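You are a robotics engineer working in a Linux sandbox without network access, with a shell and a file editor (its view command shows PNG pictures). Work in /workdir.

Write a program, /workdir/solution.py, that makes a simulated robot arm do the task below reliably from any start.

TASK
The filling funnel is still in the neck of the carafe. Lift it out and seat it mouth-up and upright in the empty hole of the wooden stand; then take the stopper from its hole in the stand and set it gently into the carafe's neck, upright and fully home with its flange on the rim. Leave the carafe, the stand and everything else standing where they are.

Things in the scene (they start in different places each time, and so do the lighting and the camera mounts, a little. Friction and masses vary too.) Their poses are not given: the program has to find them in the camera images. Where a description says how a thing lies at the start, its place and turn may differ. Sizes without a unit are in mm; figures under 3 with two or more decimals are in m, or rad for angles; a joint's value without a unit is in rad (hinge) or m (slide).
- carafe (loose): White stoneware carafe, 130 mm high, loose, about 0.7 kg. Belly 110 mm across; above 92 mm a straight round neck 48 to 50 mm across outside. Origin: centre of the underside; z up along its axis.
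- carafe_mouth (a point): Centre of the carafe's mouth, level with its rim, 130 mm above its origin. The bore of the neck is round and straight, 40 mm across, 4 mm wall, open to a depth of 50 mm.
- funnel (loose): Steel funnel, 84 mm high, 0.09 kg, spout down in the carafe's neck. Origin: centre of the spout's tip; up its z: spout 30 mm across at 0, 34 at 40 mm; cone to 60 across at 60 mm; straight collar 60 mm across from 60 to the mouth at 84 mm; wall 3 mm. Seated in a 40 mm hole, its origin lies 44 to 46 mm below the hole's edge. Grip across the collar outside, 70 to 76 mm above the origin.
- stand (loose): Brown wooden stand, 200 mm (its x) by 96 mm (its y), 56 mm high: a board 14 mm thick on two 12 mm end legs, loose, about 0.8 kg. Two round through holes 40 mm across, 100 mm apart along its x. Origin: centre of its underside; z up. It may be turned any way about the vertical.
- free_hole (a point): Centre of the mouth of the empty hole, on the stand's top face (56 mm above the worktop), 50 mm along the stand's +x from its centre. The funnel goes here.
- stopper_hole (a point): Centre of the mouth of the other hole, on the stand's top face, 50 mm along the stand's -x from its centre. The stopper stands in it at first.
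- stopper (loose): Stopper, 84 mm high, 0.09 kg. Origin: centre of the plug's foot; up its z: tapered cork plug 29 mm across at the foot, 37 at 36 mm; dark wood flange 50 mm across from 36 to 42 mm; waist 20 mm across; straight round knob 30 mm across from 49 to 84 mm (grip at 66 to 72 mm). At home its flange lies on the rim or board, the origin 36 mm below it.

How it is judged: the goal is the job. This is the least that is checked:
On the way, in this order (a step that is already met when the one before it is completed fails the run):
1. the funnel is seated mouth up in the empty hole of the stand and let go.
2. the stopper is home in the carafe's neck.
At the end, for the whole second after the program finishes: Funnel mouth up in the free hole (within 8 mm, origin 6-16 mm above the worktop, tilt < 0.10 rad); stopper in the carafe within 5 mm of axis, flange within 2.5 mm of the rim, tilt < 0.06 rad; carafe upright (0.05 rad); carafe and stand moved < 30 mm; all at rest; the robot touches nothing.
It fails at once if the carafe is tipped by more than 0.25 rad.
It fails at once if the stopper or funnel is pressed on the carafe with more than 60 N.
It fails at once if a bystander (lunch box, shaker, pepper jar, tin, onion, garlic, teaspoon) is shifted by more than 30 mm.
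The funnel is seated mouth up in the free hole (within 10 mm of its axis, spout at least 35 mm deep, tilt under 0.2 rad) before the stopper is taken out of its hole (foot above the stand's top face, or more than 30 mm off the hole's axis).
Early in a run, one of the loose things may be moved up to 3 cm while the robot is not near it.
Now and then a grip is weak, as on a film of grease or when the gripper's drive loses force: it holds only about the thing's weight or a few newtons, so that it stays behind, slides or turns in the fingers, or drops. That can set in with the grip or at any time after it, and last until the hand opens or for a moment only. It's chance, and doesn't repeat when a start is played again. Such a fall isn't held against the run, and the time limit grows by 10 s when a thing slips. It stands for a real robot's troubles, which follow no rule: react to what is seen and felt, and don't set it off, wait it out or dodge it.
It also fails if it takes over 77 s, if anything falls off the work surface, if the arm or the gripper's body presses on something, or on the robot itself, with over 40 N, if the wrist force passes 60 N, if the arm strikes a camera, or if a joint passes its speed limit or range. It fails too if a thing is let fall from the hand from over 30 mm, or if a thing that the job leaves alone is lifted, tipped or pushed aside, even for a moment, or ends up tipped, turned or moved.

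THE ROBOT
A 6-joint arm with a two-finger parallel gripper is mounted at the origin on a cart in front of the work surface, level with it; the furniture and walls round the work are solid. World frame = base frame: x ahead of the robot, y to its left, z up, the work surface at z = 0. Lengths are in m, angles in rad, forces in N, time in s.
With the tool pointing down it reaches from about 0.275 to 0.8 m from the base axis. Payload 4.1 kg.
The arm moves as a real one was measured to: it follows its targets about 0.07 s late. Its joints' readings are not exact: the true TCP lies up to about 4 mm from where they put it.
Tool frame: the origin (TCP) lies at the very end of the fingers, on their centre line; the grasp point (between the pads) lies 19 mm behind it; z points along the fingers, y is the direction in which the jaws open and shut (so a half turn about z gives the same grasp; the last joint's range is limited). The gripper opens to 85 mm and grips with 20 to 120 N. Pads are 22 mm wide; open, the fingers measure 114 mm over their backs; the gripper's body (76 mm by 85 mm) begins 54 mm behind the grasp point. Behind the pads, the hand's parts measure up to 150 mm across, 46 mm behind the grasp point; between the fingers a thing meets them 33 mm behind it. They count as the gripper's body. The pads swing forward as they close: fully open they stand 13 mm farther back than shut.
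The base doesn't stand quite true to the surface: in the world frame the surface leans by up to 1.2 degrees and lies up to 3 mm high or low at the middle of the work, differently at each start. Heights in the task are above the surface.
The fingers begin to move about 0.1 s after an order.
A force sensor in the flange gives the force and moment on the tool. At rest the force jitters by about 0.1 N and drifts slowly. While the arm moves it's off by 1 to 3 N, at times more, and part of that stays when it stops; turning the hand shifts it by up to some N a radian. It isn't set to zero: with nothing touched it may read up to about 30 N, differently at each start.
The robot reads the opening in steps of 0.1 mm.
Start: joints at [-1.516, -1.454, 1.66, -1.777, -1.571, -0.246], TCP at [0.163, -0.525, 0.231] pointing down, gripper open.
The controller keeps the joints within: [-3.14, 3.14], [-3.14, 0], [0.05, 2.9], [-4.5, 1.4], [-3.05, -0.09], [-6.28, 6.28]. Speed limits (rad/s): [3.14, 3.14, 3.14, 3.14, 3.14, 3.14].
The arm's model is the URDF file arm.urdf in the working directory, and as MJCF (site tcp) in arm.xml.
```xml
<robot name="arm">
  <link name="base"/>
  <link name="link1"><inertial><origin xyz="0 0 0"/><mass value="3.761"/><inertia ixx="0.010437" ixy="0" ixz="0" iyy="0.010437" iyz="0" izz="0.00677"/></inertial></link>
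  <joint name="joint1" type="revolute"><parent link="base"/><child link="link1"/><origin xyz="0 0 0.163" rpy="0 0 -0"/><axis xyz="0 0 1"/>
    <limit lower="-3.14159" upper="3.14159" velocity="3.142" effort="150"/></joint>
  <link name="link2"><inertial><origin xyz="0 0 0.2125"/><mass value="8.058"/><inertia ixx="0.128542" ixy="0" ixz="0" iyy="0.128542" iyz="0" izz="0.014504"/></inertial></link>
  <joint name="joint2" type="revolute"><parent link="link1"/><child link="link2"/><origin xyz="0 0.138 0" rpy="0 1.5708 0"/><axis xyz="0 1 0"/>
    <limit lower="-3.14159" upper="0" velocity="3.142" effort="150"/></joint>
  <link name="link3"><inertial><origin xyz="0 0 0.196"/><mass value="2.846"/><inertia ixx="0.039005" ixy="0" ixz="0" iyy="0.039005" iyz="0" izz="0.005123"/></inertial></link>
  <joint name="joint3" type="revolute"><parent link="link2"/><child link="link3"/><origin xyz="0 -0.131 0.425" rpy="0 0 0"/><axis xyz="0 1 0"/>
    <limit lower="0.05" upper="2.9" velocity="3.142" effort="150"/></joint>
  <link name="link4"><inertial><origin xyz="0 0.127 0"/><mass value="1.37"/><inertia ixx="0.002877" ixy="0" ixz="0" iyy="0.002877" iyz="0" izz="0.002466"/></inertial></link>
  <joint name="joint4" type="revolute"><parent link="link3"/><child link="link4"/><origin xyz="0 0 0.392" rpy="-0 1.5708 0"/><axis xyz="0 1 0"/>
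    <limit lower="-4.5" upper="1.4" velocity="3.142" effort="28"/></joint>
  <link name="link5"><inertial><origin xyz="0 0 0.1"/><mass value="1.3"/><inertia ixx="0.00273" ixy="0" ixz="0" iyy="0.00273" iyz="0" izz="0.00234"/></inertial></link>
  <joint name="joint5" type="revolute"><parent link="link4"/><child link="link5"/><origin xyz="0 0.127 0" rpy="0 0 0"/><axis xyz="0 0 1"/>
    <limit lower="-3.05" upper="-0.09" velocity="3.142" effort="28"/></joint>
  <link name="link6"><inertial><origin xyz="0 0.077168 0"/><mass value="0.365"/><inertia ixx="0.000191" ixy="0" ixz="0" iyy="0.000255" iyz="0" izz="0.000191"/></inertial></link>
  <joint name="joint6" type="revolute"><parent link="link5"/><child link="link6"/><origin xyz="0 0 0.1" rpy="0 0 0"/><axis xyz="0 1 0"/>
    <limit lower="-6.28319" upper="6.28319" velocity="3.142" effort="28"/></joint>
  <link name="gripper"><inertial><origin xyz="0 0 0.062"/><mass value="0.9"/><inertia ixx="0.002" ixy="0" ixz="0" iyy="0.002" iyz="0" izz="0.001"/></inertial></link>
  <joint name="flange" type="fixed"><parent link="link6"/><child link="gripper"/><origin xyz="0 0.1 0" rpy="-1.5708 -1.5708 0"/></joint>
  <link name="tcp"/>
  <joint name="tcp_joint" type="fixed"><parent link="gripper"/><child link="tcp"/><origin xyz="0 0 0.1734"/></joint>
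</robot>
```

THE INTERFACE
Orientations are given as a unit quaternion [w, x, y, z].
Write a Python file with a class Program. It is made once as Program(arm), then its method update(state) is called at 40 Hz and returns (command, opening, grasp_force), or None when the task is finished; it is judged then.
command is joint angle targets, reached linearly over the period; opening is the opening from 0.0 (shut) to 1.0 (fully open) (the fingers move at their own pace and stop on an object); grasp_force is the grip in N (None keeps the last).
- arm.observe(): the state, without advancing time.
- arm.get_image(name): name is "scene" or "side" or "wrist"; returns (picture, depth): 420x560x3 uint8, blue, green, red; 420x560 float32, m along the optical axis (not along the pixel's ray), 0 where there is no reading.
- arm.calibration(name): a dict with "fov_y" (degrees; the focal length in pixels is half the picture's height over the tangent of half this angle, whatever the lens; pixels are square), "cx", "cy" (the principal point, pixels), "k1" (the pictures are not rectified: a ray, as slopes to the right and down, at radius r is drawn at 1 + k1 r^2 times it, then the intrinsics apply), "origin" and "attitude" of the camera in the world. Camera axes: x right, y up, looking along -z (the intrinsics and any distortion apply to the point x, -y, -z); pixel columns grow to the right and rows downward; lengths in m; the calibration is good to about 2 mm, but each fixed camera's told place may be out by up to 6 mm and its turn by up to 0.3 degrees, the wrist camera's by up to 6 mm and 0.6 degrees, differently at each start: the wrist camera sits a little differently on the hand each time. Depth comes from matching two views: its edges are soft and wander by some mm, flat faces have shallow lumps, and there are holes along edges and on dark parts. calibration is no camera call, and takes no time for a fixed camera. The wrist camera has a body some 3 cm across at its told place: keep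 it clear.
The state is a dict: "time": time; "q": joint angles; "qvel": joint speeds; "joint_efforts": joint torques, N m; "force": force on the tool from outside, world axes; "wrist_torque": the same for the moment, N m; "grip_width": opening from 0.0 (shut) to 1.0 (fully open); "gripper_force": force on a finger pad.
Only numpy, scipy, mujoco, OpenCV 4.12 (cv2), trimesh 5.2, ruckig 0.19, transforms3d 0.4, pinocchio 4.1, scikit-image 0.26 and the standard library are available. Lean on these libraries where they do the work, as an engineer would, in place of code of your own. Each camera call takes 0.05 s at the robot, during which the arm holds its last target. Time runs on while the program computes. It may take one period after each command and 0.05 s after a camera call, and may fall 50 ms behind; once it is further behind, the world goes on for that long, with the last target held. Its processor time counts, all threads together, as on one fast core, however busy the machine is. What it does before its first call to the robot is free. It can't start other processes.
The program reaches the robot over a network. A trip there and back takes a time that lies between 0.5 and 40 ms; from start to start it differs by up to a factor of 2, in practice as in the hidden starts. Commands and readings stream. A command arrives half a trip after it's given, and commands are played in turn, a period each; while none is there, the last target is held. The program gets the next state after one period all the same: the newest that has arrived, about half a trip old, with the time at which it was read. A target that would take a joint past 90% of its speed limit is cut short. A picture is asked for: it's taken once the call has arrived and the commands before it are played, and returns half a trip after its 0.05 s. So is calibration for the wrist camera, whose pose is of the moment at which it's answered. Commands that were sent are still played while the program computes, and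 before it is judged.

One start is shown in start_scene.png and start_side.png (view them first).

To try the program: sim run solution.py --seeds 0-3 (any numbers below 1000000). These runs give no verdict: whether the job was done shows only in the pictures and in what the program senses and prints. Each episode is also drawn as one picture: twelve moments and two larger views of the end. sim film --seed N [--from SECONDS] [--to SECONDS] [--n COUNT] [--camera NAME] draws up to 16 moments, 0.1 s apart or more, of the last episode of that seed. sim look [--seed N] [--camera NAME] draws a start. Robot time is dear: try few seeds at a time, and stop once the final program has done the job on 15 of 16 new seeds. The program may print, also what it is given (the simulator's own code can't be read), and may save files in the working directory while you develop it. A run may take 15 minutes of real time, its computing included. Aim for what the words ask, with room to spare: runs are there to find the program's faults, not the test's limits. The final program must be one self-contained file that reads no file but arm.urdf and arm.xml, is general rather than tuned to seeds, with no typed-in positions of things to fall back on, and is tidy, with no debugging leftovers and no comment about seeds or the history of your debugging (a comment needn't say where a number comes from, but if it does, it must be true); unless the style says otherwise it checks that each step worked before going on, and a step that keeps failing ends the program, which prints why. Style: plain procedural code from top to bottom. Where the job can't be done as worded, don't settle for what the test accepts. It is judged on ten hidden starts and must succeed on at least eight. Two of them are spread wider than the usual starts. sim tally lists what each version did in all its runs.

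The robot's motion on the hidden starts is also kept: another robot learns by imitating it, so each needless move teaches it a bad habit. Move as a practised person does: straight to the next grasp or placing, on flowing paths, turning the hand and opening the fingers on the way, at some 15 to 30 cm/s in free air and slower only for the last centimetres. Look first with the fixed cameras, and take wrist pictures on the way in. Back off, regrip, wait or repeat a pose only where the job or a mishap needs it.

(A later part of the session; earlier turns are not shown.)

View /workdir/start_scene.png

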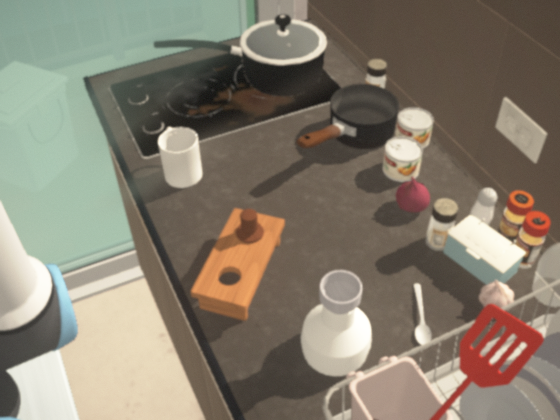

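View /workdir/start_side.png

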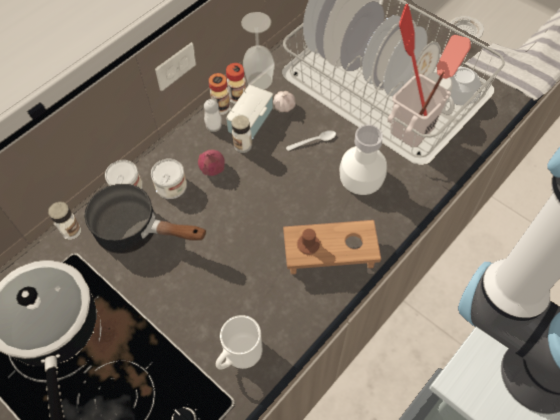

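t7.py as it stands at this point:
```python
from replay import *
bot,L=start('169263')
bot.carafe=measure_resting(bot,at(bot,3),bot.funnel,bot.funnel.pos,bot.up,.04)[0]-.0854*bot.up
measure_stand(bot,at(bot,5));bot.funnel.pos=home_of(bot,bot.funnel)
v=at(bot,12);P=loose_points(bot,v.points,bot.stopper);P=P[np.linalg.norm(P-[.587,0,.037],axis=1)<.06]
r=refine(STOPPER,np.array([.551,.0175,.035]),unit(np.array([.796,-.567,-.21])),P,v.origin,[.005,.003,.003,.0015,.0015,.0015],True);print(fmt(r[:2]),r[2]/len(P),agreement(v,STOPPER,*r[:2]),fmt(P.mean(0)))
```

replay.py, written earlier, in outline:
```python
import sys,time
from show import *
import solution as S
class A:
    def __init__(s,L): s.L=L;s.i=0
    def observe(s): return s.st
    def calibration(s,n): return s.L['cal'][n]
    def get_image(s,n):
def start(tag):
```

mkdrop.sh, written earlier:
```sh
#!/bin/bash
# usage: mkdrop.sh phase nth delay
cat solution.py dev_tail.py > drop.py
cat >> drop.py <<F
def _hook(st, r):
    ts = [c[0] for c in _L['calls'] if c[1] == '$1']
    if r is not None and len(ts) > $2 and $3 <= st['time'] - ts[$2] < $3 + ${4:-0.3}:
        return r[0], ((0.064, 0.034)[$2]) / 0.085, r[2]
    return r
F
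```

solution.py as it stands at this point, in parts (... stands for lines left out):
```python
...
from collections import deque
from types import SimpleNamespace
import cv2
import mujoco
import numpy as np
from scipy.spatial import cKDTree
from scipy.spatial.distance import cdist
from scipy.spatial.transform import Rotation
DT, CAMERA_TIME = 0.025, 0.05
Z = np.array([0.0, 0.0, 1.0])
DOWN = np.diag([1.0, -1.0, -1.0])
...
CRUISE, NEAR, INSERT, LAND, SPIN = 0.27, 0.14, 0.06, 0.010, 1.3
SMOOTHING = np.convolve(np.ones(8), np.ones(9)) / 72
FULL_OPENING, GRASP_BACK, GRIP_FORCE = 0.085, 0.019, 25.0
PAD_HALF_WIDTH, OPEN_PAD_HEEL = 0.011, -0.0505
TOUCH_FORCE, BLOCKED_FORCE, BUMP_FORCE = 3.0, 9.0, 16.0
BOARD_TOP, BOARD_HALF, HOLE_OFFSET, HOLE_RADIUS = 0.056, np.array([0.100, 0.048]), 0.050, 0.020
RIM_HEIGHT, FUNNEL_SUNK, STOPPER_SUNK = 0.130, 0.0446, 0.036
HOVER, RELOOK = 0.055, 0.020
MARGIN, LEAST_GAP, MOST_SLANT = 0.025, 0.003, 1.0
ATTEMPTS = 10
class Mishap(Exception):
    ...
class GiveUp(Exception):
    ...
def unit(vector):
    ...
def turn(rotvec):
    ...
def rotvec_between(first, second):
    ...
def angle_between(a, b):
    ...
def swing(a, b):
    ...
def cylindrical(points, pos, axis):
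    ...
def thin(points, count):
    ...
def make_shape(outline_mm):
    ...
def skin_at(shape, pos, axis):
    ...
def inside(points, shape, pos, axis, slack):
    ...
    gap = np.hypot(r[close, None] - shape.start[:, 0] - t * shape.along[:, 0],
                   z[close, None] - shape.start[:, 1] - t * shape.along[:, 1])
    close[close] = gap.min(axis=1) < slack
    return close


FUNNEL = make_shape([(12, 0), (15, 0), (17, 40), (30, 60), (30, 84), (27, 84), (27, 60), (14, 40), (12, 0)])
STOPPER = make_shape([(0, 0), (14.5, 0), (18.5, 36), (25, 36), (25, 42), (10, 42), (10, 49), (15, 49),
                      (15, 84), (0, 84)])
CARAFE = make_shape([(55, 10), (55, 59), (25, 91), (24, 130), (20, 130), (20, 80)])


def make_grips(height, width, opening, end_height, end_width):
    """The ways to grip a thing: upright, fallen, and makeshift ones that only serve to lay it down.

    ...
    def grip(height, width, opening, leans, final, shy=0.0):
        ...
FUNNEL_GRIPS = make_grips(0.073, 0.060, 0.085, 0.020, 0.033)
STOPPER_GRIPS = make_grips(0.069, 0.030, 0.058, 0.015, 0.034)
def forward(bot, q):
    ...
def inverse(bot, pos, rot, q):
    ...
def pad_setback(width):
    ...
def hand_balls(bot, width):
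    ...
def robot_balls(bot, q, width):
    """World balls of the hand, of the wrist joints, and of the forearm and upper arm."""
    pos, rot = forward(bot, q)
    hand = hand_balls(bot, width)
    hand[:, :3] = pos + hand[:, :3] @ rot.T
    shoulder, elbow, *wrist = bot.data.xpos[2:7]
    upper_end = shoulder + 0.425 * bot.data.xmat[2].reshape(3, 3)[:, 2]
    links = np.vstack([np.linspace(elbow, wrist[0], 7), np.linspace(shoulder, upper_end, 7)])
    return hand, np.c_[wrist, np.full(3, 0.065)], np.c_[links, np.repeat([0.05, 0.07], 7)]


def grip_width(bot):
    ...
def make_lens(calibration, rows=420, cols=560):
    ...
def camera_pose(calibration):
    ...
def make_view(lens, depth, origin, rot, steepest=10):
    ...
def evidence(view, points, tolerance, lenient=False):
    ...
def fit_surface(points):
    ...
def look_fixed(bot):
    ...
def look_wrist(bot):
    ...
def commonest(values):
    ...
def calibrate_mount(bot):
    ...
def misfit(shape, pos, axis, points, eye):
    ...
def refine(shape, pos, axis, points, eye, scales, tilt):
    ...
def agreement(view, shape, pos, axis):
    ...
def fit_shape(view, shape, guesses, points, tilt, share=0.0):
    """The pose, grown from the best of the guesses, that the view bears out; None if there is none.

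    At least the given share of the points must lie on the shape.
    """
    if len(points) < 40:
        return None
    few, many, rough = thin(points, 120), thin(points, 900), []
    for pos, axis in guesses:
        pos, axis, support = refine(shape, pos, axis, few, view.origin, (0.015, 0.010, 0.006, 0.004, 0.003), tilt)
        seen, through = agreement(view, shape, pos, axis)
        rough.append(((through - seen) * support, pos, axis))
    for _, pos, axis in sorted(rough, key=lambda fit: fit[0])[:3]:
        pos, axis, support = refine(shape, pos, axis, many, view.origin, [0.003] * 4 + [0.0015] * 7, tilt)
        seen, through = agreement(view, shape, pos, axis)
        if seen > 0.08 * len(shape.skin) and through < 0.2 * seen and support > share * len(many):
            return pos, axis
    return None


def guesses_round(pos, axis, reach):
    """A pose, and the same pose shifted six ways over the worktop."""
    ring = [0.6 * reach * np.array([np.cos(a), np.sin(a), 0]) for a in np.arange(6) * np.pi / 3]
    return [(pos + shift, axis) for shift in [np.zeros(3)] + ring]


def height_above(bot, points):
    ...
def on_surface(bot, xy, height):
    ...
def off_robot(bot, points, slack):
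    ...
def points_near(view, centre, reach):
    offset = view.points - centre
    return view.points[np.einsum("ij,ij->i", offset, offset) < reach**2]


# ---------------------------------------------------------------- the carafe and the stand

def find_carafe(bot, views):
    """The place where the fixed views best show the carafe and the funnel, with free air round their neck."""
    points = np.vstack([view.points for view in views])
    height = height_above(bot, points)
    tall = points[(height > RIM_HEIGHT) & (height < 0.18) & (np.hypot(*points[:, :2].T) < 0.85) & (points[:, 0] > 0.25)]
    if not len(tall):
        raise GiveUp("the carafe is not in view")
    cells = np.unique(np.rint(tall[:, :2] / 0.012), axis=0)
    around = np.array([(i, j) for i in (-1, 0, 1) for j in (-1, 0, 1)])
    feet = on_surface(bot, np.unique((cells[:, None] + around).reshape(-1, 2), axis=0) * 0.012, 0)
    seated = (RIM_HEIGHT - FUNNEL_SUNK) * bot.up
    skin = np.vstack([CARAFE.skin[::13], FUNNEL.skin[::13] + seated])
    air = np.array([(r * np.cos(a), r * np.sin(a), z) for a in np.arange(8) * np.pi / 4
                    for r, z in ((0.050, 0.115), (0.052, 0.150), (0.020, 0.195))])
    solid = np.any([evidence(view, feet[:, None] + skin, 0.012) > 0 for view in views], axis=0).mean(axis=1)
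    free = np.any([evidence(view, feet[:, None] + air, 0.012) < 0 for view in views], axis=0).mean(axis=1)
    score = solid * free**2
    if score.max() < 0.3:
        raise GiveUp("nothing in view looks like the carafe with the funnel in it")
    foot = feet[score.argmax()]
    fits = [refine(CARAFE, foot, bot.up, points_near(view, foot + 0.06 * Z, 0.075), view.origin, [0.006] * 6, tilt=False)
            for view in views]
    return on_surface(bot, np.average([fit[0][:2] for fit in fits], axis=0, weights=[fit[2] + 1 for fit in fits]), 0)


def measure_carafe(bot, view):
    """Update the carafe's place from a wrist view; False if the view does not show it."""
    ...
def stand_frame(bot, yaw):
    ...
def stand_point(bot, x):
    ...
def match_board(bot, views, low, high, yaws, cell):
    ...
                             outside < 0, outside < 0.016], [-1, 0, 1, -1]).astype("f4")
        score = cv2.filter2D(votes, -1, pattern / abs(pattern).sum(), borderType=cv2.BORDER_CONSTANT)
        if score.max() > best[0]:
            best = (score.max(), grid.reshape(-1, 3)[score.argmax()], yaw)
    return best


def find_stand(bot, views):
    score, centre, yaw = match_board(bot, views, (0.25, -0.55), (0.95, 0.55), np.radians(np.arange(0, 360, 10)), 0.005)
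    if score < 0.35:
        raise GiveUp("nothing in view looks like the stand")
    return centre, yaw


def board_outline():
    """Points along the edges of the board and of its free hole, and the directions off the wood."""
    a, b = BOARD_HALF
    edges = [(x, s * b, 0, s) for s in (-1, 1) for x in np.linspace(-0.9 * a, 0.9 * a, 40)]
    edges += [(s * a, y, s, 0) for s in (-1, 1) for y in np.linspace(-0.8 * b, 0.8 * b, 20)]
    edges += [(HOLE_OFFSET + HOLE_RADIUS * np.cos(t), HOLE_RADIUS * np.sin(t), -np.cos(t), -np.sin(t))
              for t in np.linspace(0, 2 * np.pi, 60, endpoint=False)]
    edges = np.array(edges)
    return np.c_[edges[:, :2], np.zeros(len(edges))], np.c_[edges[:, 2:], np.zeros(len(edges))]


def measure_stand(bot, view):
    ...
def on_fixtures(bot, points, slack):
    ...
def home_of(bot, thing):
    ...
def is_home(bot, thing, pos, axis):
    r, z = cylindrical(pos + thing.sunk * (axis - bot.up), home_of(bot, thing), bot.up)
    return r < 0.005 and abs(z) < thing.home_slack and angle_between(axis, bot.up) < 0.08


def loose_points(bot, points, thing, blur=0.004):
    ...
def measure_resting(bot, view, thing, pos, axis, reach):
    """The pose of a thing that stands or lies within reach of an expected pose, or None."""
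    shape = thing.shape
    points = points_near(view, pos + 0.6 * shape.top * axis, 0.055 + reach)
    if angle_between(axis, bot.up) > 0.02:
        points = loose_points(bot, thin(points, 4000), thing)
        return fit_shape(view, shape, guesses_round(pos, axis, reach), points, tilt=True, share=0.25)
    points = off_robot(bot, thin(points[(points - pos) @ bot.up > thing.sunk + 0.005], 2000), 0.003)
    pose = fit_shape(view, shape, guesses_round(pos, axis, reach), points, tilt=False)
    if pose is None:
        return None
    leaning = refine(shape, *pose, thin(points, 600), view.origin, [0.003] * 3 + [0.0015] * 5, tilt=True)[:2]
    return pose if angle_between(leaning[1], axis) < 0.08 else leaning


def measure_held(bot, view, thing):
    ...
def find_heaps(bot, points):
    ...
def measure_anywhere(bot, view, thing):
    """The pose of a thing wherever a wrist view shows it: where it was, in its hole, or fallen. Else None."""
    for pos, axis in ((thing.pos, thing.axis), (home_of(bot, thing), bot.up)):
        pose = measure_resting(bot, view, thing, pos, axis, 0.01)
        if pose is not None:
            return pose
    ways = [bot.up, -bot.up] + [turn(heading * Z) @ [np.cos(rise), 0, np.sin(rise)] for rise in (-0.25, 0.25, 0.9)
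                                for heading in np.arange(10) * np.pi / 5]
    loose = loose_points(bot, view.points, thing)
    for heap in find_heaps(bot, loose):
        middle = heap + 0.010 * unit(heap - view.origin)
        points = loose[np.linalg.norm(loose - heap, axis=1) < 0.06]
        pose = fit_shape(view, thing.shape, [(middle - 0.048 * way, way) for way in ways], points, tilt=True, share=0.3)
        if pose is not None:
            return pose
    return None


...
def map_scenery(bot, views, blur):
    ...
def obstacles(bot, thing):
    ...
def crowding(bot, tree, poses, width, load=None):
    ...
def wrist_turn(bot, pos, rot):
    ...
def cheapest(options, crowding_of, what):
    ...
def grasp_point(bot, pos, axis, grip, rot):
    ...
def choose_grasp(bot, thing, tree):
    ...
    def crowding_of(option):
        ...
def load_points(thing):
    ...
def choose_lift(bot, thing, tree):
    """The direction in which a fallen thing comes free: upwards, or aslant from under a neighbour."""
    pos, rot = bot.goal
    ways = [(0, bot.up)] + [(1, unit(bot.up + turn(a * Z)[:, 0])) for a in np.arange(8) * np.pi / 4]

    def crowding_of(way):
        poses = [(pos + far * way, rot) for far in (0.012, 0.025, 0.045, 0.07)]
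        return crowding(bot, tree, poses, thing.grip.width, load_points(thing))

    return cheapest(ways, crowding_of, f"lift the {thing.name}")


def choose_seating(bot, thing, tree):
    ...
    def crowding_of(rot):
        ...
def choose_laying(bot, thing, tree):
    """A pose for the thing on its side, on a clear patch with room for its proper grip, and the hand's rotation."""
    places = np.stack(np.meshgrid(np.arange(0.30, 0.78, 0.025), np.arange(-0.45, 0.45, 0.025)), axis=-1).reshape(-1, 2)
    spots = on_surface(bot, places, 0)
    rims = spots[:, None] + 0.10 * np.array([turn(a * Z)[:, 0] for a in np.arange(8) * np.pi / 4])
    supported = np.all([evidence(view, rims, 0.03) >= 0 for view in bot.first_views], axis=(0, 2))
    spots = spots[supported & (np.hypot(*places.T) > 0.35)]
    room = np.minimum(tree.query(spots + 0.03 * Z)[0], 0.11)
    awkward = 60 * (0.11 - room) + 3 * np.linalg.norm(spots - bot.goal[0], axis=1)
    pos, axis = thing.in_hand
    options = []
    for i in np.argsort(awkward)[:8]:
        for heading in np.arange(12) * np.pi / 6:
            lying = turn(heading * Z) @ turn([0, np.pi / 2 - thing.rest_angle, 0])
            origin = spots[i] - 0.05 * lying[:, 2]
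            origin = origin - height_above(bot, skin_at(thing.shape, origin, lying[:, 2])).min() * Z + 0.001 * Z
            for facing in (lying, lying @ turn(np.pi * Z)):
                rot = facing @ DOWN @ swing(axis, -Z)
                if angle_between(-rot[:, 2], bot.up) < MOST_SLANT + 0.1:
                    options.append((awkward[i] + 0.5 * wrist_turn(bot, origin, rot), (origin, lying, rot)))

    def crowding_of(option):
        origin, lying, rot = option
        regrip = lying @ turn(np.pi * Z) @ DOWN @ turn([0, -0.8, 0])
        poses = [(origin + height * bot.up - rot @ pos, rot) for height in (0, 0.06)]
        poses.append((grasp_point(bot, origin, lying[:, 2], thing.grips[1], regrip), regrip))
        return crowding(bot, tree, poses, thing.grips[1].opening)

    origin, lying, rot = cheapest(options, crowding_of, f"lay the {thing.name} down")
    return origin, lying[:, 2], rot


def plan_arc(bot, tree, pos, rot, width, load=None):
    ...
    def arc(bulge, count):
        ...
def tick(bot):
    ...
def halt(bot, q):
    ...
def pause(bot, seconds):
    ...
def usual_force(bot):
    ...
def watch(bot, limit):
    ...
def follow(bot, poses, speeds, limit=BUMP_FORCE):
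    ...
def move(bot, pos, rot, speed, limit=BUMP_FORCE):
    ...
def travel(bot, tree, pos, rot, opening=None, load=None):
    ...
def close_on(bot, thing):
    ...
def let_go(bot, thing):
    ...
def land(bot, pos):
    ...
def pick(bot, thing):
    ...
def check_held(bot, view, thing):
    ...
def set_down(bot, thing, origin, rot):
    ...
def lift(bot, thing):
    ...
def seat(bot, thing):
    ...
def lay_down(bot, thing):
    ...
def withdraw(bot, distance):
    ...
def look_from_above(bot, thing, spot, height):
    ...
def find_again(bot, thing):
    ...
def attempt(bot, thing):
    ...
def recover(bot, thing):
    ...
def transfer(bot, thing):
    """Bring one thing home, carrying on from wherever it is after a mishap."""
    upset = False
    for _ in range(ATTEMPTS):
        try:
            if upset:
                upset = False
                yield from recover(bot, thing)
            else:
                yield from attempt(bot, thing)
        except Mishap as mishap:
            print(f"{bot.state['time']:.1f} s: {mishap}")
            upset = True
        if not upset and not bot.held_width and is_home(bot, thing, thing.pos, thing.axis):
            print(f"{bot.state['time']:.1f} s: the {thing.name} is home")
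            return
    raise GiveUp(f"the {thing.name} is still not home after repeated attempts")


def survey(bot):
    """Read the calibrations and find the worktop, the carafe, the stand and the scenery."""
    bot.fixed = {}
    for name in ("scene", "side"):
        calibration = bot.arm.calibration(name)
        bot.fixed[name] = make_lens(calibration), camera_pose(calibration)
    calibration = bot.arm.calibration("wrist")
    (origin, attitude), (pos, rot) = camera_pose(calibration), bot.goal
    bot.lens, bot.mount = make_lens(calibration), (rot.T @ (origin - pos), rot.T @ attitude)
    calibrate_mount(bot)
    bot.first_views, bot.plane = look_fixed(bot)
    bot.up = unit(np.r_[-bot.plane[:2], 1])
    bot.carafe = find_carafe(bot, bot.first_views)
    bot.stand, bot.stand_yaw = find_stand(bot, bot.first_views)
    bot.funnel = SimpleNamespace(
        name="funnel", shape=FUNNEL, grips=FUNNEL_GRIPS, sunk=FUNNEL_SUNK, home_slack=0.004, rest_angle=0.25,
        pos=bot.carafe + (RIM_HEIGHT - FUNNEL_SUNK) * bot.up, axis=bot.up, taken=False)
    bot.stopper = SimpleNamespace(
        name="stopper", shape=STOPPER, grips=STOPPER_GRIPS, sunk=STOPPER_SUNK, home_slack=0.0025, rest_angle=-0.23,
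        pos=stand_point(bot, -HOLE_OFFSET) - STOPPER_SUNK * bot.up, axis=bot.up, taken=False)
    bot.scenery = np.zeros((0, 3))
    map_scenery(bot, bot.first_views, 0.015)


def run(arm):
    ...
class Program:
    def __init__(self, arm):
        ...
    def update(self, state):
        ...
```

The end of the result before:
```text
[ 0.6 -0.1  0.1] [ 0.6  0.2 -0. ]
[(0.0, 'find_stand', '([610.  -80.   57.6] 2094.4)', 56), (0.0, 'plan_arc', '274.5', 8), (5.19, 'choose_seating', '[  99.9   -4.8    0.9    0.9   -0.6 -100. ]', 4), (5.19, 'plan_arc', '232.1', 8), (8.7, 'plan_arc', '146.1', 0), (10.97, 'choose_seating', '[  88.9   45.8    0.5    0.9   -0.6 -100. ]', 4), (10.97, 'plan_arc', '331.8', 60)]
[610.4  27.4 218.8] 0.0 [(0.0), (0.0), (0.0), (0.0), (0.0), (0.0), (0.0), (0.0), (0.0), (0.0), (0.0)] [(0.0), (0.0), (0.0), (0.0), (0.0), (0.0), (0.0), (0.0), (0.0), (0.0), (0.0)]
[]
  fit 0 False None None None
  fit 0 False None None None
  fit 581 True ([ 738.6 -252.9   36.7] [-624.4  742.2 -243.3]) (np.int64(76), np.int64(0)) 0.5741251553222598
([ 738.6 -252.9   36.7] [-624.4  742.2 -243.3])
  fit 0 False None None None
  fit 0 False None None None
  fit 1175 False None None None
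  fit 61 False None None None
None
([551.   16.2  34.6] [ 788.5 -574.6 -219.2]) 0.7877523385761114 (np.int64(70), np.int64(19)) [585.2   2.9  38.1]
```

```bash
cd /workdir; cat >> t7.py <<'E'
p=L['pics'][12];im=p['image'].copy();dep=p['depth']
z=cv2.applyColorMap(np.clip((dep-.15)/.2*255,0,255).astype('u1'),cv2.COLORMAP_TURBO);z[dep==0]=0
K=4;im=cv2.resize(im[80:240,270:450],None,fx=K,fy=K);z=cv2.resize(z[80:240,270:450],None,fx=K,fy=K,interpolation=0)
sk=skin_at(STOPPER,*r[:2]);e=evidence(v,sk,.004,True);l=(sk-v.origin)@v.rot;x,y=l[:,0]/-l[:,2],l[:,1]/l[:,2];sc=v.lens.f*(1+v.lens.k1*(x*x+y*y))
for a,b,c in zip(v.lens.cx+sc*x,v.lens.cy+sc*y,e):
    for I in (im,z): cv2.circle(I,(int((a-270)*K),int((b-80)*K)),3,{1:(0,255,0),-1:(0,0,255),0:(128,128,128)}[int(c)],-1)
cv2.imwrite('pics/a.png',np.hstack([im,z]))
E
python t7.py
```

View /workdir/pics/a.png

```text
([551.   16.2  34.6] [ 788.5 -574.6 -219.2]) 0.7877523385761114 (np.int64(70), np.int64(19)) [585.2   2.9  38.1]
```

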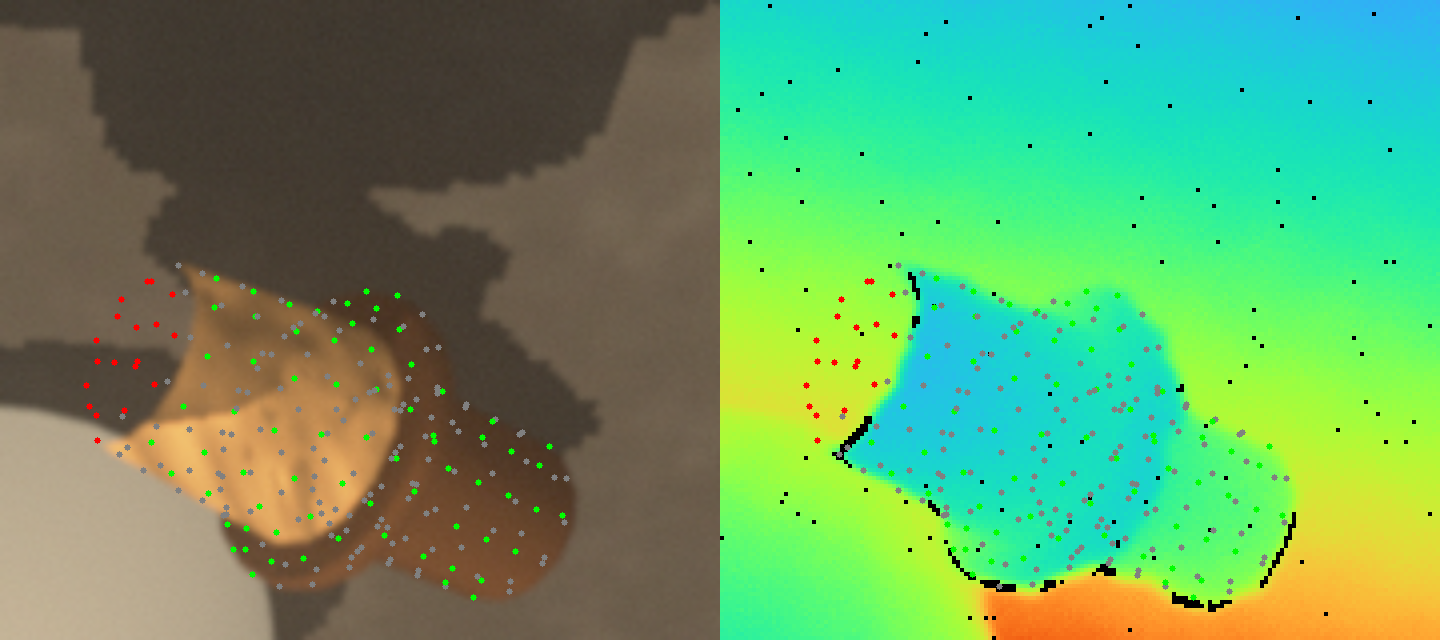

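```bash
cd /workdir; python - <<'E'
s=open('solution.py').read()
s=s.replace('''STOPPER = make_shape([(0, 0), (14.5, 0), (18.5, 36), (25, 36), (25, 42), (10, 42), (10, 49), (15, 49),
                      (15, 84), (0, 84)])''','''STOPPER = make_shape([(14.5, 0), (18.5, 36), (25, 36), (25, 42), (10, 42), (10, 49), (15, 49), (15, 84), (0, 84)])''').replace("through < 0.2 * seen","through < 0.25 * seen")
open('solution.py','w').write(s)
E
cat > t8.py <<'E'
from replay import *
import copy
def starts():
    seen=[]
    for f in sorted(glob.glob('data/r_*')):
        bot,L=start(f[7:-4])
        if any(np.linalg.norm(bot.fixed['scene'][1][0]-s)<1e-6 for s in seen): continue
        seen.append(bot.fixed['scene'][1][0]);yield f[-10:-4],bot,L
def scores(bot,views):
    points = np.vstack([view.points for view in views])
    height = height_above(bot, points)
    tall = points[(height > RIM_HEIGHT) & (height < 0.18) & (np.hypot(*points[:, :2].T) < 0.85) & (points[:, 0] > 0.25)]
    cells = np.unique(np.rint(tall[:, :2] / 0.008), axis=0)
    around = np.array([(i, j) for i in (-2, 0, 2) for j in (-2, 0, 2)])
    feet = on_surface(bot, np.unique((cells[:, None] + around).reshape(-1, 2), axis=0) * 0.008, 0)
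    ring = np.array([(np.cos(a), np.sin(a), 0) for a in np.arange(10) * np.pi / 5])
    solid = np.vstack([r * ring + z * bot.up for r, z in ((0.050, 0.064), (0.038, 0.077), (0.025, 0.110), (0.027, 0.152))])
    air = np.vstack([r * ring + z * bot.up for r, z in ((0.070, 0.070), (0.050, 0.115), (0.052, 0.150), (0.020, 0.195))])
    s = np.any([evidence(view, feet[:, None] + solid, 0.012) > 0 for view in views], axis=0).reshape(len(feet),4,-1).mean(axis=2)
    f = np.any([evidence(view, feet[:, None] + air, 0.012) < 0 for view in views], axis=0).reshape(len(feet),4,-1).mean(axis=2)
    return feet, s.prod(1)**.25*f.prod(1)**.5
if __name__=='__main__':
  for tag,bot,L in starts():
    o=f'{tag} {bot.carafe[:2]*1000} {bot.stand[:2]*1000}'
    for vs in (bot.first_views,bot.first_views[:1],bot.first_views[1:]):
        t=time.process_time();feet,sc=scores(bot,vs);d=np.linalg.norm(feet-bot.carafe,axis=1);t=time.process_time()-t
        b,c,y=match_board(bot, vs, (0.25, -0.55), (0.95, 0.55), np.radians(np.arange(0, 360, 10)), 0.005)
        o+=f' | {sc[d<.02].max():.2f}/{sc[d>.05].max():.2f} {t*1000:.0f}ms  st {b:.2f} {np.linalg.norm(c-bot.stand)*1000:.0f} {np.degrees(y-bot.stand_yaw):.0f}'
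    print(o)
E
python t8.py
```

```text
198546 [492.2 159.5] [525. -95.] | 0.77/0.19 6ms  st 0.61 0 0 | 0.30/0.13 3ms  st 0.76 7 0 | 0.42/0.11 3ms  st 0.68 7 0
328746 [ 621.6 -171.7] [545. 300.] | 0.79/0.23 6ms  st 0.71 0 0 | 0.38/0.11 3ms  st 0.71 5 0 | 0.24/0.15 3ms  st 0.73 7 0
328796 [ 579.9 -146. ] [630.  75.] | 0.69/0.15 6ms  st 0.64 0 0 | 0.43/0.07 3ms  st 0.70 7 0 | 0.29/0.10 3ms  st 0.68 5 -10
328870 [589.4 120.3] [545. -60.] | 0.63/0.17 6ms  st 0.77 0 0 | 0.33/0.08 3ms  st 0.78 5 0 | 0.28/0.09 3ms  st 0.79 5 0
328949 [672.9 130.6] [ 525. -135.] | 0.73/0.25 7ms  st 0.72 0 0 | 0.35/0.12 3ms  st 0.69 0 0 | 0.31/0.12 3ms  st 0.75 0 0
361887 [ 642.4 -147.6] [605. 245.] | 0.85/0.18 6ms  st 0.70 0 0 | 0.42/0.10 3ms  st 0.72 5 0 | 0.29/0.13 3ms  st 0.74 5 0
508294 [606.5 -24.2] [535. 145.] | 0.76/0.25 6ms  st 0.70 0 0 | 0.34/0.17 3ms  st 0.76 0 0 | 0.31/0.14 3ms  st 0.73 7 0
560178 [577.9 175. ] [610. -80.] | 0.57/0.24 6ms  st 0.56 0 0 | 0.29/0.18 3ms  st 0.74 11 0 | 0.28/0.15 3ms  st 0.67 11 0
598436 [594.9 -49.7] [555. 180.] | 0.89/0.18 6ms  st 0.61 0 0 | 0.37/0.14 3ms  st 0.73 10 0 | 0.33/0.15 3ms  st 0.72 10 0
626019 [488.9 -51. ] [580. 225.] | 0.77/0.19 6ms  st 0.70 0 0 | 0.39/0.13 3ms  st 0.66 5 0 | 0.32/0.11 3ms  st 0.80 5 0
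671719 [524.2 -66.2] [475. 260.] | 0.80/0.17 6ms  st 0.71 0 0 | 0.42/0.13 3ms  st 0.73 5 0 | 0.36/0.09 3ms  st 0.78 0 0
725585 [ 586. -145.] [625. 195.] | 0.79/0.18 6ms  st 0.62 0 0 | 0.41/0.09 3ms  st 0.68 11 0 | 0.28/0.11 3ms  st 0.75 5 0
```

```bash
cd /workdir; python - <<'E'
s=open('solution.py').read()
def rep(a,b):
    global s
    assert s.count(a)>=1,a
    s=s.replace(a,b)
def block(a,b,new):
    global s
    i=s.index(a);j=s.index(b,i);s=s[:i]+new+s[j:]
block("def find_carafe","    foot = feet[score.argmax()]",'''def find_carafe(bot, views):
    """The place where the fixed views best show rings of the carafe and the funnel, with free air round them."""
    points = np.vstack([view.points for view in views])
    height, reach = height_above(bot, points), np.hypot(*points[:, :2].T)
    tall = points[(height > RIM_HEIGHT) & (height < 0.18) & (reach < 0.85) & (points[:, 0] > 0.25)]
    if not len(tall):
        raise GiveUp("the carafe is not in view")
    cells = np.unique(np.rint(tall[:, :2] / 0.008), axis=0)
    around = np.array([(i, j) for i in (-2, 0, 2) for j in (-2, 0, 2)])
    feet = on_surface(bot, np.unique((cells[:, None] + around).reshape(-1, 2), axis=0) * 0.008, 0)

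    def confirmed(rings, vote):
        model = np.array([r * compass(10) + z * bot.up for r, z in rings])
        votes = [evidence(view, feet[:, None, None] + model, 0.012) == vote for view in views]
        return np.any(votes, axis=0).mean(axis=2).prod(axis=1)

    solid = confirmed([(0.050, 0.064), (0.038, 0.077), (0.025, 0.110), (0.027, 0.152)], 1)
    free = confirmed([(0.070, 0.070), (0.050, 0.115), (0.052, 0.150), (0.020, 0.195)], -1)
    score = solid**0.25 * free**0.5
    if score.max() < 0.2:
        raise GiveUp("nothing in view looks like the carafe with the funnel in it")
''')
rep("def thin(",'''def compass(count):
    """Level directions spread evenly all round."""
    headings = np.arange(count) * 2 * np.pi / count
    return np.c_[np.cos(headings), np.sin(headings), np.zeros(count)]


def thin(''')
rep('''    ring = [0.6 * reach * np.array([np.cos(a), np.sin(a), 0]) for a in np.arange(6) * np.pi / 3]
    return [(pos + shift, axis) for shift in [np.zeros(3)] + ring]
''','''    return [(pos, axis)] + [(pos + 0.6 * reach * way, axis) for way in compass(6)]
''')
rep('''[turn(heading * Z) @ [np.cos(rise), 0, np.sin(rise)] for rise in (-0.25, 0.25, 0.9)
                                for heading in np.arange(10) * np.pi / 5]''','''[unit(way + rise * Z) for rise in (-0.25, 0.25, 1.2) for way in compass(10)]''')
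rep("[(1, unit(bot.up + turn(a * Z)[:, 0])) for a in np.arange(8) * np.pi / 4]","[(1, unit(bot.up + way)) for way in compass(8)]")
rep("np.array([turn(a * Z)[:, 0] for a in np.arange(8) * np.pi / 4])","compass(8)")
block("def find_stand","def board_outline",'''def find_stand(bot, views):
    """The centre of the board's top and its turn, such that the stopper's knob stands at its -x end."""
    score, centre, yaw = match_board(bot, views, (0.25, -0.55), (0.95, 0.55), np.radians(np.arange(0, 360, 10)), 0.005)
    if score < 0.3:
        raise GiveUp("nothing in view looks like the stand")
    ends = [centre + stand_frame(bot, yaw) @ [x, 0, 0.040] for x in (-HOLE_OFFSET, HOLE_OFFSET)]
    knob, other = (sum(len(points_near(view, end, 0.022)) for view in views) for end in ends)
    return centre, yaw if 2 * knob >= other else yaw + np.pi


''')
rep("np.full(3, 0.065)","np.full(3, 0.056)")
rep("[0.05, 0.07]","[0.045, 0.065]")
open('solution.py','w').write(s)
E
cat > t9.py <<'E'
from t8 import *
np.set_printoptions(precision=0)
orf=S.refine;last=[]
def rf(shape,pos,axis,pts,eye,sc,tilt):
    r=orf(shape,pos,axis,pts,eye,sc,tilt)
    if tilt and len(sc)>5: last.append(r[1])
    return r
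S.refine=rf
for tag,bot,L in starts():
    if len(L['pics'])!=11 and tag!='198546': continue
    idx=list(range(3,11)) if tag!='198546' else [3,5,6,8,9,10,11,12]
    o=tag
    for th,(a,b,c,d) in ((bot.funnel,idx[:4]),(bot.stopper,idx[4:])):
        th.grip=th.grips[0];v=at(bot,a);p=measure_resting(bot,v,th,th.pos,bot.up,.04);o+=f' | rest {angle_between(last[-1],bot.up):.3f} {agreement(v,th.shape,*p)[0]/len(th.shape.skin):.2f}'
        th.in_hand=np.array([0,0,th.grip.height-.019]),-Z
        for i in (b,c):
            v=at(bot,i);measure_held(bot,v,th);o+=f' held {(v.tool[1].T@last[-1])[:2]*1000} {agreement(v,th.shape,v.tool[0]+v.tool[1]@th.in_hand[0],last[-1])[0]/len(th.shape.skin):.2f}'
        (measure_stand if th is bot.funnel else measure_carafe)(bot,v)
        if th is bot.stopper: o+=f' car {np.array(agreement(v,CARAFE,bot.carafe,bot.up))/len(CARAFE.skin)*100}'
        v=at(bot,d);p=measure_resting(bot,v,th,home_of(bot,th),bot.up,.01);o+=f' end {angle_between(last[-1],bot.up):.3f} {np.round((p[0]-home_of(bot,th))*1e4)}'
    print(o)
E
python t9.py
cat > t10.py <<'E'
from t8 import *
rng=np.random.default_rng(0);n=0;bad=0;H=[]
for tag,bot,L in starts():
    q0=bot.q.copy();sc=cKDTree(bot.scenery[bot.scenery[:,2]<.3,:2]);own=(bot.carafe,bot.stand,bot.stand_yaw)
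    for k in range(40):
        if k:
          while True:
            c=rng.uniform([.44,-.25],[.76,.36]);s=rng.uniform([.44,-.25],[.74,.38]);y=rng.uniform(0,6.28)
            ol=s+(board_outline()[0]@turn(y*Z).T)[:,:2]
            if sc.query(c)[0]>.075 and sc.query(np.vstack([ol,s]))[0].min()>.015 and np.linalg.norm(ol-c,axis=1).min()>.075 and ol[:,0].min()>.39 and np.hypot(*c)<.8 and np.hypot(*s)<.75: break
          bot.carafe=on_surface(bot,c,0);bot.stand=on_surface(bot,s,.056);bot.stand_yaw=y
        bot.funnel.pos=bot.carafe+.0854*bot.up;bot.stopper.pos=stand_point(bot,-.05)-.036*bot.up
        bot.q=q0;halt(bot,q0);n+=1;ex=[];tm=[]
        def go(p,r): bot.q=inverse(bot,p,r,bot.q);bot.goal=p,r
        def arc(p,r,w,load=None):
            a=plan_arc(bot,tree,p,r,w,load);m=a[len(a)//2-1][0]-(bot.goal[0]+p)/2;base=.06*np.linalg.norm(p-bot.goal[0])+.15*abs(p[2]-bot.goal[0][2])
            ex.append((m[2]-base,np.hypot(*m[:2]),wrist_turn(bot,p,r)/1000))
            for x in a: go(*x)
        try:
            for th in (bot.funnel,bot.stopper):
                t=time.process_time();tree=obstacles(bot,th);th.grip,rot=choose_grasp(bot,th,tree);pos=grasp_point(bot,th.pos,th.axis,th.grip,rot)
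                arc(pos-.075*rot[:,2],rot,.085);tm.append(time.process_time()-t);th.in_hand=rot.T@(th.pos-pos),-Z;go(pos+(th.sunk+.03)*bot.up,rot)
                t=time.process_time();rot=choose_seating(bot,th,tree);pos=home_of(bot,th)-rot@th.in_hand[0]
                arc(pos+(th.sunk+HOVER)*bot.up,rot,th.grip.width,load_points(th));tm.append(time.process_time()-t);go(pos+.06*bot.up,rot);th.pos=home_of(bot,th)
            H.append(np.c_[ex,tm])
            if k==0: print(tag,(np.array(ex)*1000).round(1).tolist())
        except GiveUp as e: bad+=1;print(tag,k,e,len(ex),fmt(bot.carafe),fmt(bot.stand),round(bot.stand_yaw,1))
print(n,bad);print(np.percentile(np.array(H),[50,90,100],axis=0)*1000)
E
python t10.py
```

```text
198546 | rest 0.032 0.32 held [12. -6.] 0.39 held [ 3. -9.] 0.37 end 0.041 [-1.  4.  8.] | rest 0.026 0.28 held [-4. -6.] 0.23 held [-12. -10.] 0.22 car [22.  1.] end 0.026 [ -1.   6. -13.]
328746 | rest 0.041 0.36 held [ 8. -2.] 0.42 held [ 8. -1.] 0.40 end 0.029 [ 4.  2. 12.] | rest 0.013 0.26 held [ 7. -3.] 0.25 held [ 9. -5.] 0.22 car [22.  0.] end 0.006 [-2. -2.  2.]
328796 | rest 0.040 0.37 held [-2. -4.] 0.38 held [-2.  1.] 0.40 end 0.015 [-5. -1. -6.] | rest 0.007 0.26 held [ 7. -2.] 0.22 held [2. 1.] 0.22 car [24.  0.] end 0.002 [-3. -9.  5.]
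328870 | rest 0.036 0.34 held [11.  3.] 0.41 held [7. 4.] 0.40 end 0.050 [-1.  2.  6.] | rest 0.011 0.25 held [ 1. -3.] 0.22 held [ 3. -2.] 0.20 car [24.  0.] end 0.018 [ 0. -4. -9.]
328949 | rest 0.047 0.35 held [11.  8.] 0.43 held [10. 17.] 0.40 end 0.041 [-1. -3. -2.] | rest 0.016 0.28 held [10.  8.] 0.24 held [14.  5.] 0.21 car [22.  0.] end 0.008 [2. 4. 5.]
361887 | rest 0.019 0.32 held [-2. -9.] 0.39 held [-2. -1.] 0.38 end 0.039 [-8.  1.  2.] | rest 0.019 0.27 held [-10. -10.] 0.22 held [-10.  -6.] 0.20 car [21.  1.] end 0.012 [-4.  7.  1.]
198546 [[0.0, 0.0, 0.0], [-0.0, 0.0, 0.0], [-0.0, 0.0, 0.1], [-0.0, 0.0, 0.1]]
328746 [[0.0, 0.0, 0.1], [0.0, 0.0, 0.1], [0.0, 0.0, 0.0], [-0.0, 0.0, 0.1]]
328796 [[0.0, 0.0, 0.0], [-0.0, 0.0, 0.1], [0.0, 0.0, 0.1], [-0.0, 0.0, 0.0]]
328870 [[-0.0, 0.0, 0.1], [-0.0, 0.0, 0.0], [-0.0, 0.0, 0.0], [0.0, 0.0, 0.0]]
328949 [[-0.0, 0.0, 0.1], [-0.0, 0.0, 0.0], [0.0, 0.0, 0.3], [0.0, 0.0, 0.0]]
361887 [[0.0, 0.0, 0.0], [0.0, 0.0, 0.1], [-0.0, 0.0, 0.0], [0.0, 0.0, 0.1]]
508294 [[-0.0, 0.0, 0.1], [0.0, 0.0, 0.1], [0.0, 0.0, 0.0], [0.0, 0.0, 0.0]]
560178 [[-0.0, 0.0, 0.0], [0.0, 0.0, 0.0], [-0.0, 0.0, 0.1], [-0.0, 0.0, 0.0]]
598436 [[-0.0, 0.0, 0.1], [0.0, 0.0, 0.1], [0.0, 0.0, 0.0], [-0.0, 0.0, 0.0]]
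626019 [[0.0, 0.0, 0.1], [0.0, 0.0, 0.0], [-0.0, 0.0, 0.1], [0.0, 0.0, 0.1]]
671719 [[0.0, 0.0, 0.1], [0.0, 0.0, 0.0], [-0.0, 0.0, 0.1], [0.0, 0.0, 0.0]]
725585 [[-0.0, 0.0, 0.0], [0.0, 0.0, 0.1], [-0.0, 0.0, 0.0], [-0.0, 0.0, 0.0]]
480 0
[[[ 0.   0.   0.1 19.8]
  [ 0.   0.   0.  11.2]
  [ 0.   0.   0.1 12.5]
  [ 0.   0.   0.  10.7]]

 [[ 0.   0.   0.1 24.3]
  [ 0.   0.   0.1 14.6]
  [ 0.   0.   0.1 13.4]
  [ 0.   0.   0.1 13.3]]

 [[ 0.   0.   0.1 28.7]
  [ 0.   0.   0.3 21.2]
  [ 0.   0.   0.4 18.2]
  [ 0.   0.   0.1 16.4]]]
```

```bash
cd /workdir; python - <<'E'
s=open('solution.py').read()
def rep(a,b):
    global s
    assert s.count(a)>=1,a
    s=s.replace(a,b)
rep('''    """The pose of a thing that stands or lies within reach of an expected pose, or None."""''','''    """The pose of a thing that stands or lies within reach of an expected pose, or None.

    A measured tilt is noisy, so a small one counts as upright; less so once the thing has been upset.
    """''')
rep("return pose if angle_between(leaning[1], axis) < 0.08 else leaning","slack = 0.6 * thing.tilt_slack if thing.upset else thing.tilt_slack\n    return pose if angle_between(leaning[1], axis) < slack else leaning")
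rep("angle_between(axis, bot.up) < 0.08","angle_between(axis, bot.up) < 0.03")
rep('''        name="funnel", shape=FUNNEL, grips=FUNNEL_GRIPS, sunk=FUNNEL_SUNK, home_slack=0.004, rest_angle=0.25,
        pos=bot.carafe + (RIM_HEIGHT - FUNNEL_SUNK) * bot.up, axis=bot.up, taken=False)''','''        name="funnel", shape=FUNNEL, grips=FUNNEL_GRIPS, sunk=FUNNEL_SUNK, rest_angle=0.25,
        depth_slack=0.004, tilt_slack=0.10, taken=False, upset=False,
        pos=bot.carafe + (RIM_HEIGHT - FUNNEL_SUNK) * bot.up, axis=bot.up)''')
rep('''sunk=STOPPER_SUNK, home_slack=0.0025, rest_angle=-0.23,
        pos=stand_point(bot, -HOLE_OFFSET) - STOPPER_SUNK * bot.up, axis=bot.up, taken=False)''','''sunk=STOPPER_SUNK, rest_angle=-0.23,
        depth_slack=0.0025, tilt_slack=0.06, taken=False, upset=False,
        pos=stand_point(bot, -HOLE_OFFSET) - STOPPER_SUNK * bot.up, axis=bot.up)''')
rep("home_slack","depth_slack")
rep('''    upset = False
    for _ in range(ATTEMPTS):
        try:
            if upset:
                upset = False
                yield from recover(bot, thing)
            else:
                yield from attempt(bot, thing)
        except Mishap as mishap:
            print(f"{bot.state['time']:.1f} s: {mishap}")
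            upset = True
        if not upset and not bot.held_width''','''    for _ in range(ATTEMPTS):
        try:
            yield from recover(bot, thing) if thing.upset else attempt(bot, thing)
            thing.upset = False
        except Mishap as mishap:
            print(f"{bot.state['time']:.1f} s: {mishap}")
            thing.upset = True
        if not thing.upset and not bot.held_width''')
open('solution.py','w').write(s)
E
cat solution.py dev_tail.py > slide.py; cat >> slide.py <<'E'
_sd=set_down;_done=set()
def set_down(bot,thing,origin,rot):
    if thing.name not in _done:
        _done.add(thing.name);thing.in_hand=thing.in_hand[0]-[0,0,.018],thing.in_hand[1]
    return (yield from _sd(bot,thing,origin,rot))
E
sim run slide.py --seeds 16-16; python show.py | awk '$1>5'; cp pics/plot.png pics/plot_s.png
r(){ echo "== $1 $2 $3"; ./mkdrop.sh $1 $2 $3; sim run drop.py --seeds $4-$4 | grep -v -e '1 run' -e printed; }; r seat 0 1.75 8; r seat 1 1.6 8
```

View /workdir/pics/plot_s.png

```text
seed 16: ran (16.55 s, 0.07 s of it while the program computed)
  peaks (forces smoothed over 0.04 s; joint_speed as a share of its limit): {'wrist_N': 28.49, 'joint_speed': 0.23}
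  printed:
    8.1 s: the hand met something
    8.8 s: the funnel is home
    14.2 s: the hand met something
    14.8 s: the stopper is home
    log 1799223438939
seed 16 drawn, picture: /workdir/pics/film_24_16.png
1 run
  5.33 p4 measure_held (0.4 ([-0.1  0.1 54.3] [   -0.    -0. -1000.])) cpu 8
  5.33 p4 seat  
  5.33 p4 choose_seating [  97.5  -22.1    0.1   -0.    -0.7 -100. ] cpu 4
  5.33 p4 plan_arc 225.4 cpu 8
  6.93 p5 measure_held (0.1 ([-0.2  0.1 54.2] [   -0.    -0. -1000.])) cpu 8
  6.93 p5 measure_stand True cpu 15
  8.13 p5 recover  
  8.23 p6 measure_held (17.8 ([-0.3  0.  54. ] [   -0.    -0. -1000.])) cpu 24
  8.23 p6 let_go  
  8.48 p6 withdraw  
  8.78 p6 find_again  
  8.78 p7 measure_resting  
  8.78 p7 measure_resting ([621.2 -87.6  18.3] [   0.1    7.3 1000. ]) cpu 12
  8.78 p7 measure_anywhere ([621.2 -87.6  18.3] [   0.1    7.3 1000. ]) cpu 12
  8.78 p7 pick  
  8.78 p7 choose_grasp (69.0 True [  88.5  -46.6    0.3   -0.    -0.7 -100. ] [    0.     0. -1000.]) cpu 4
  8.78 p7 plan_arc 152.4 cpu 4
  9.52 p8 measure_resting ([ 576.3 -177.7   27.1] [   0.1    7.3 1000. ]) cpu 12
 10.24 p8 close_on  
 10.64 p8 lift  
 11.09 p9 measure_held (0.8 ([ 0.7 -0.  50.4] [   -0.     0. -1000.])) cpu 8
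 11.09 p9 seat  
 11.09 p9 choose_seating [  97.7   21.2   -0.2   -0.    -0.7 -100. ] cpu 4
 11.09 p9 plan_arc 244.0 cpu 8
 13.04 p10 measure_held (0.1 ([ 0.7  0.  50.3] [   -0.     0. -1000.])) cpu 4
 13.04 p10 measure_carafe True cpu 12
 14.18 p10 recover  
 14.28 p11 measure_held (18.0 ([ 0.7  0.2 50.3] [   -0.     0. -1000.])) cpu 24
 14.28 p11 let_go  
 14.50 p11 withdraw  
 14.80 p11 find_again  
 14.80 p12 measure_resting  
 14.80 p12 measure_resting ([552.5 237.   97.7] [   0.1    7.3 1000. ]) cpu 12
 14.80 p12 measure_anywhere ([552.5 237.   97.7] [   0.1    7.3 1000. ]) cpu 12
== seat 0 1.75
seed 8: ran (15.27 s, 0.07 s of it while the program computed)
  peaks (forces smoothed over 0.04 s; joint_speed as a share of its limit): {'wrist_N': 22.49, 'joint_speed': 0.25}
    7.2 s: the hand met something
    7.9 s: the funnel is home
    13.5 s: the stopper is home
    log 1799223483735
seed 8 drawn, picture: /workdir/pics/film_25_8.png
== seat 1 1.6
seed 8: ran (15.22 s, 0.07 s of it while the program computed)
  peaks (forces smoothed over 0.04 s; joint_speed as a share of its limit): {'wrist_N': 24.54, 'joint_speed': 0.24}
    8.5 s: the funnel is home
    12.8 s: the hand met something
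    13.5 s: the stopper is home
    log 1799223525024
seed 8 drawn, picture: /workdir/pics/film_26_8.png
```

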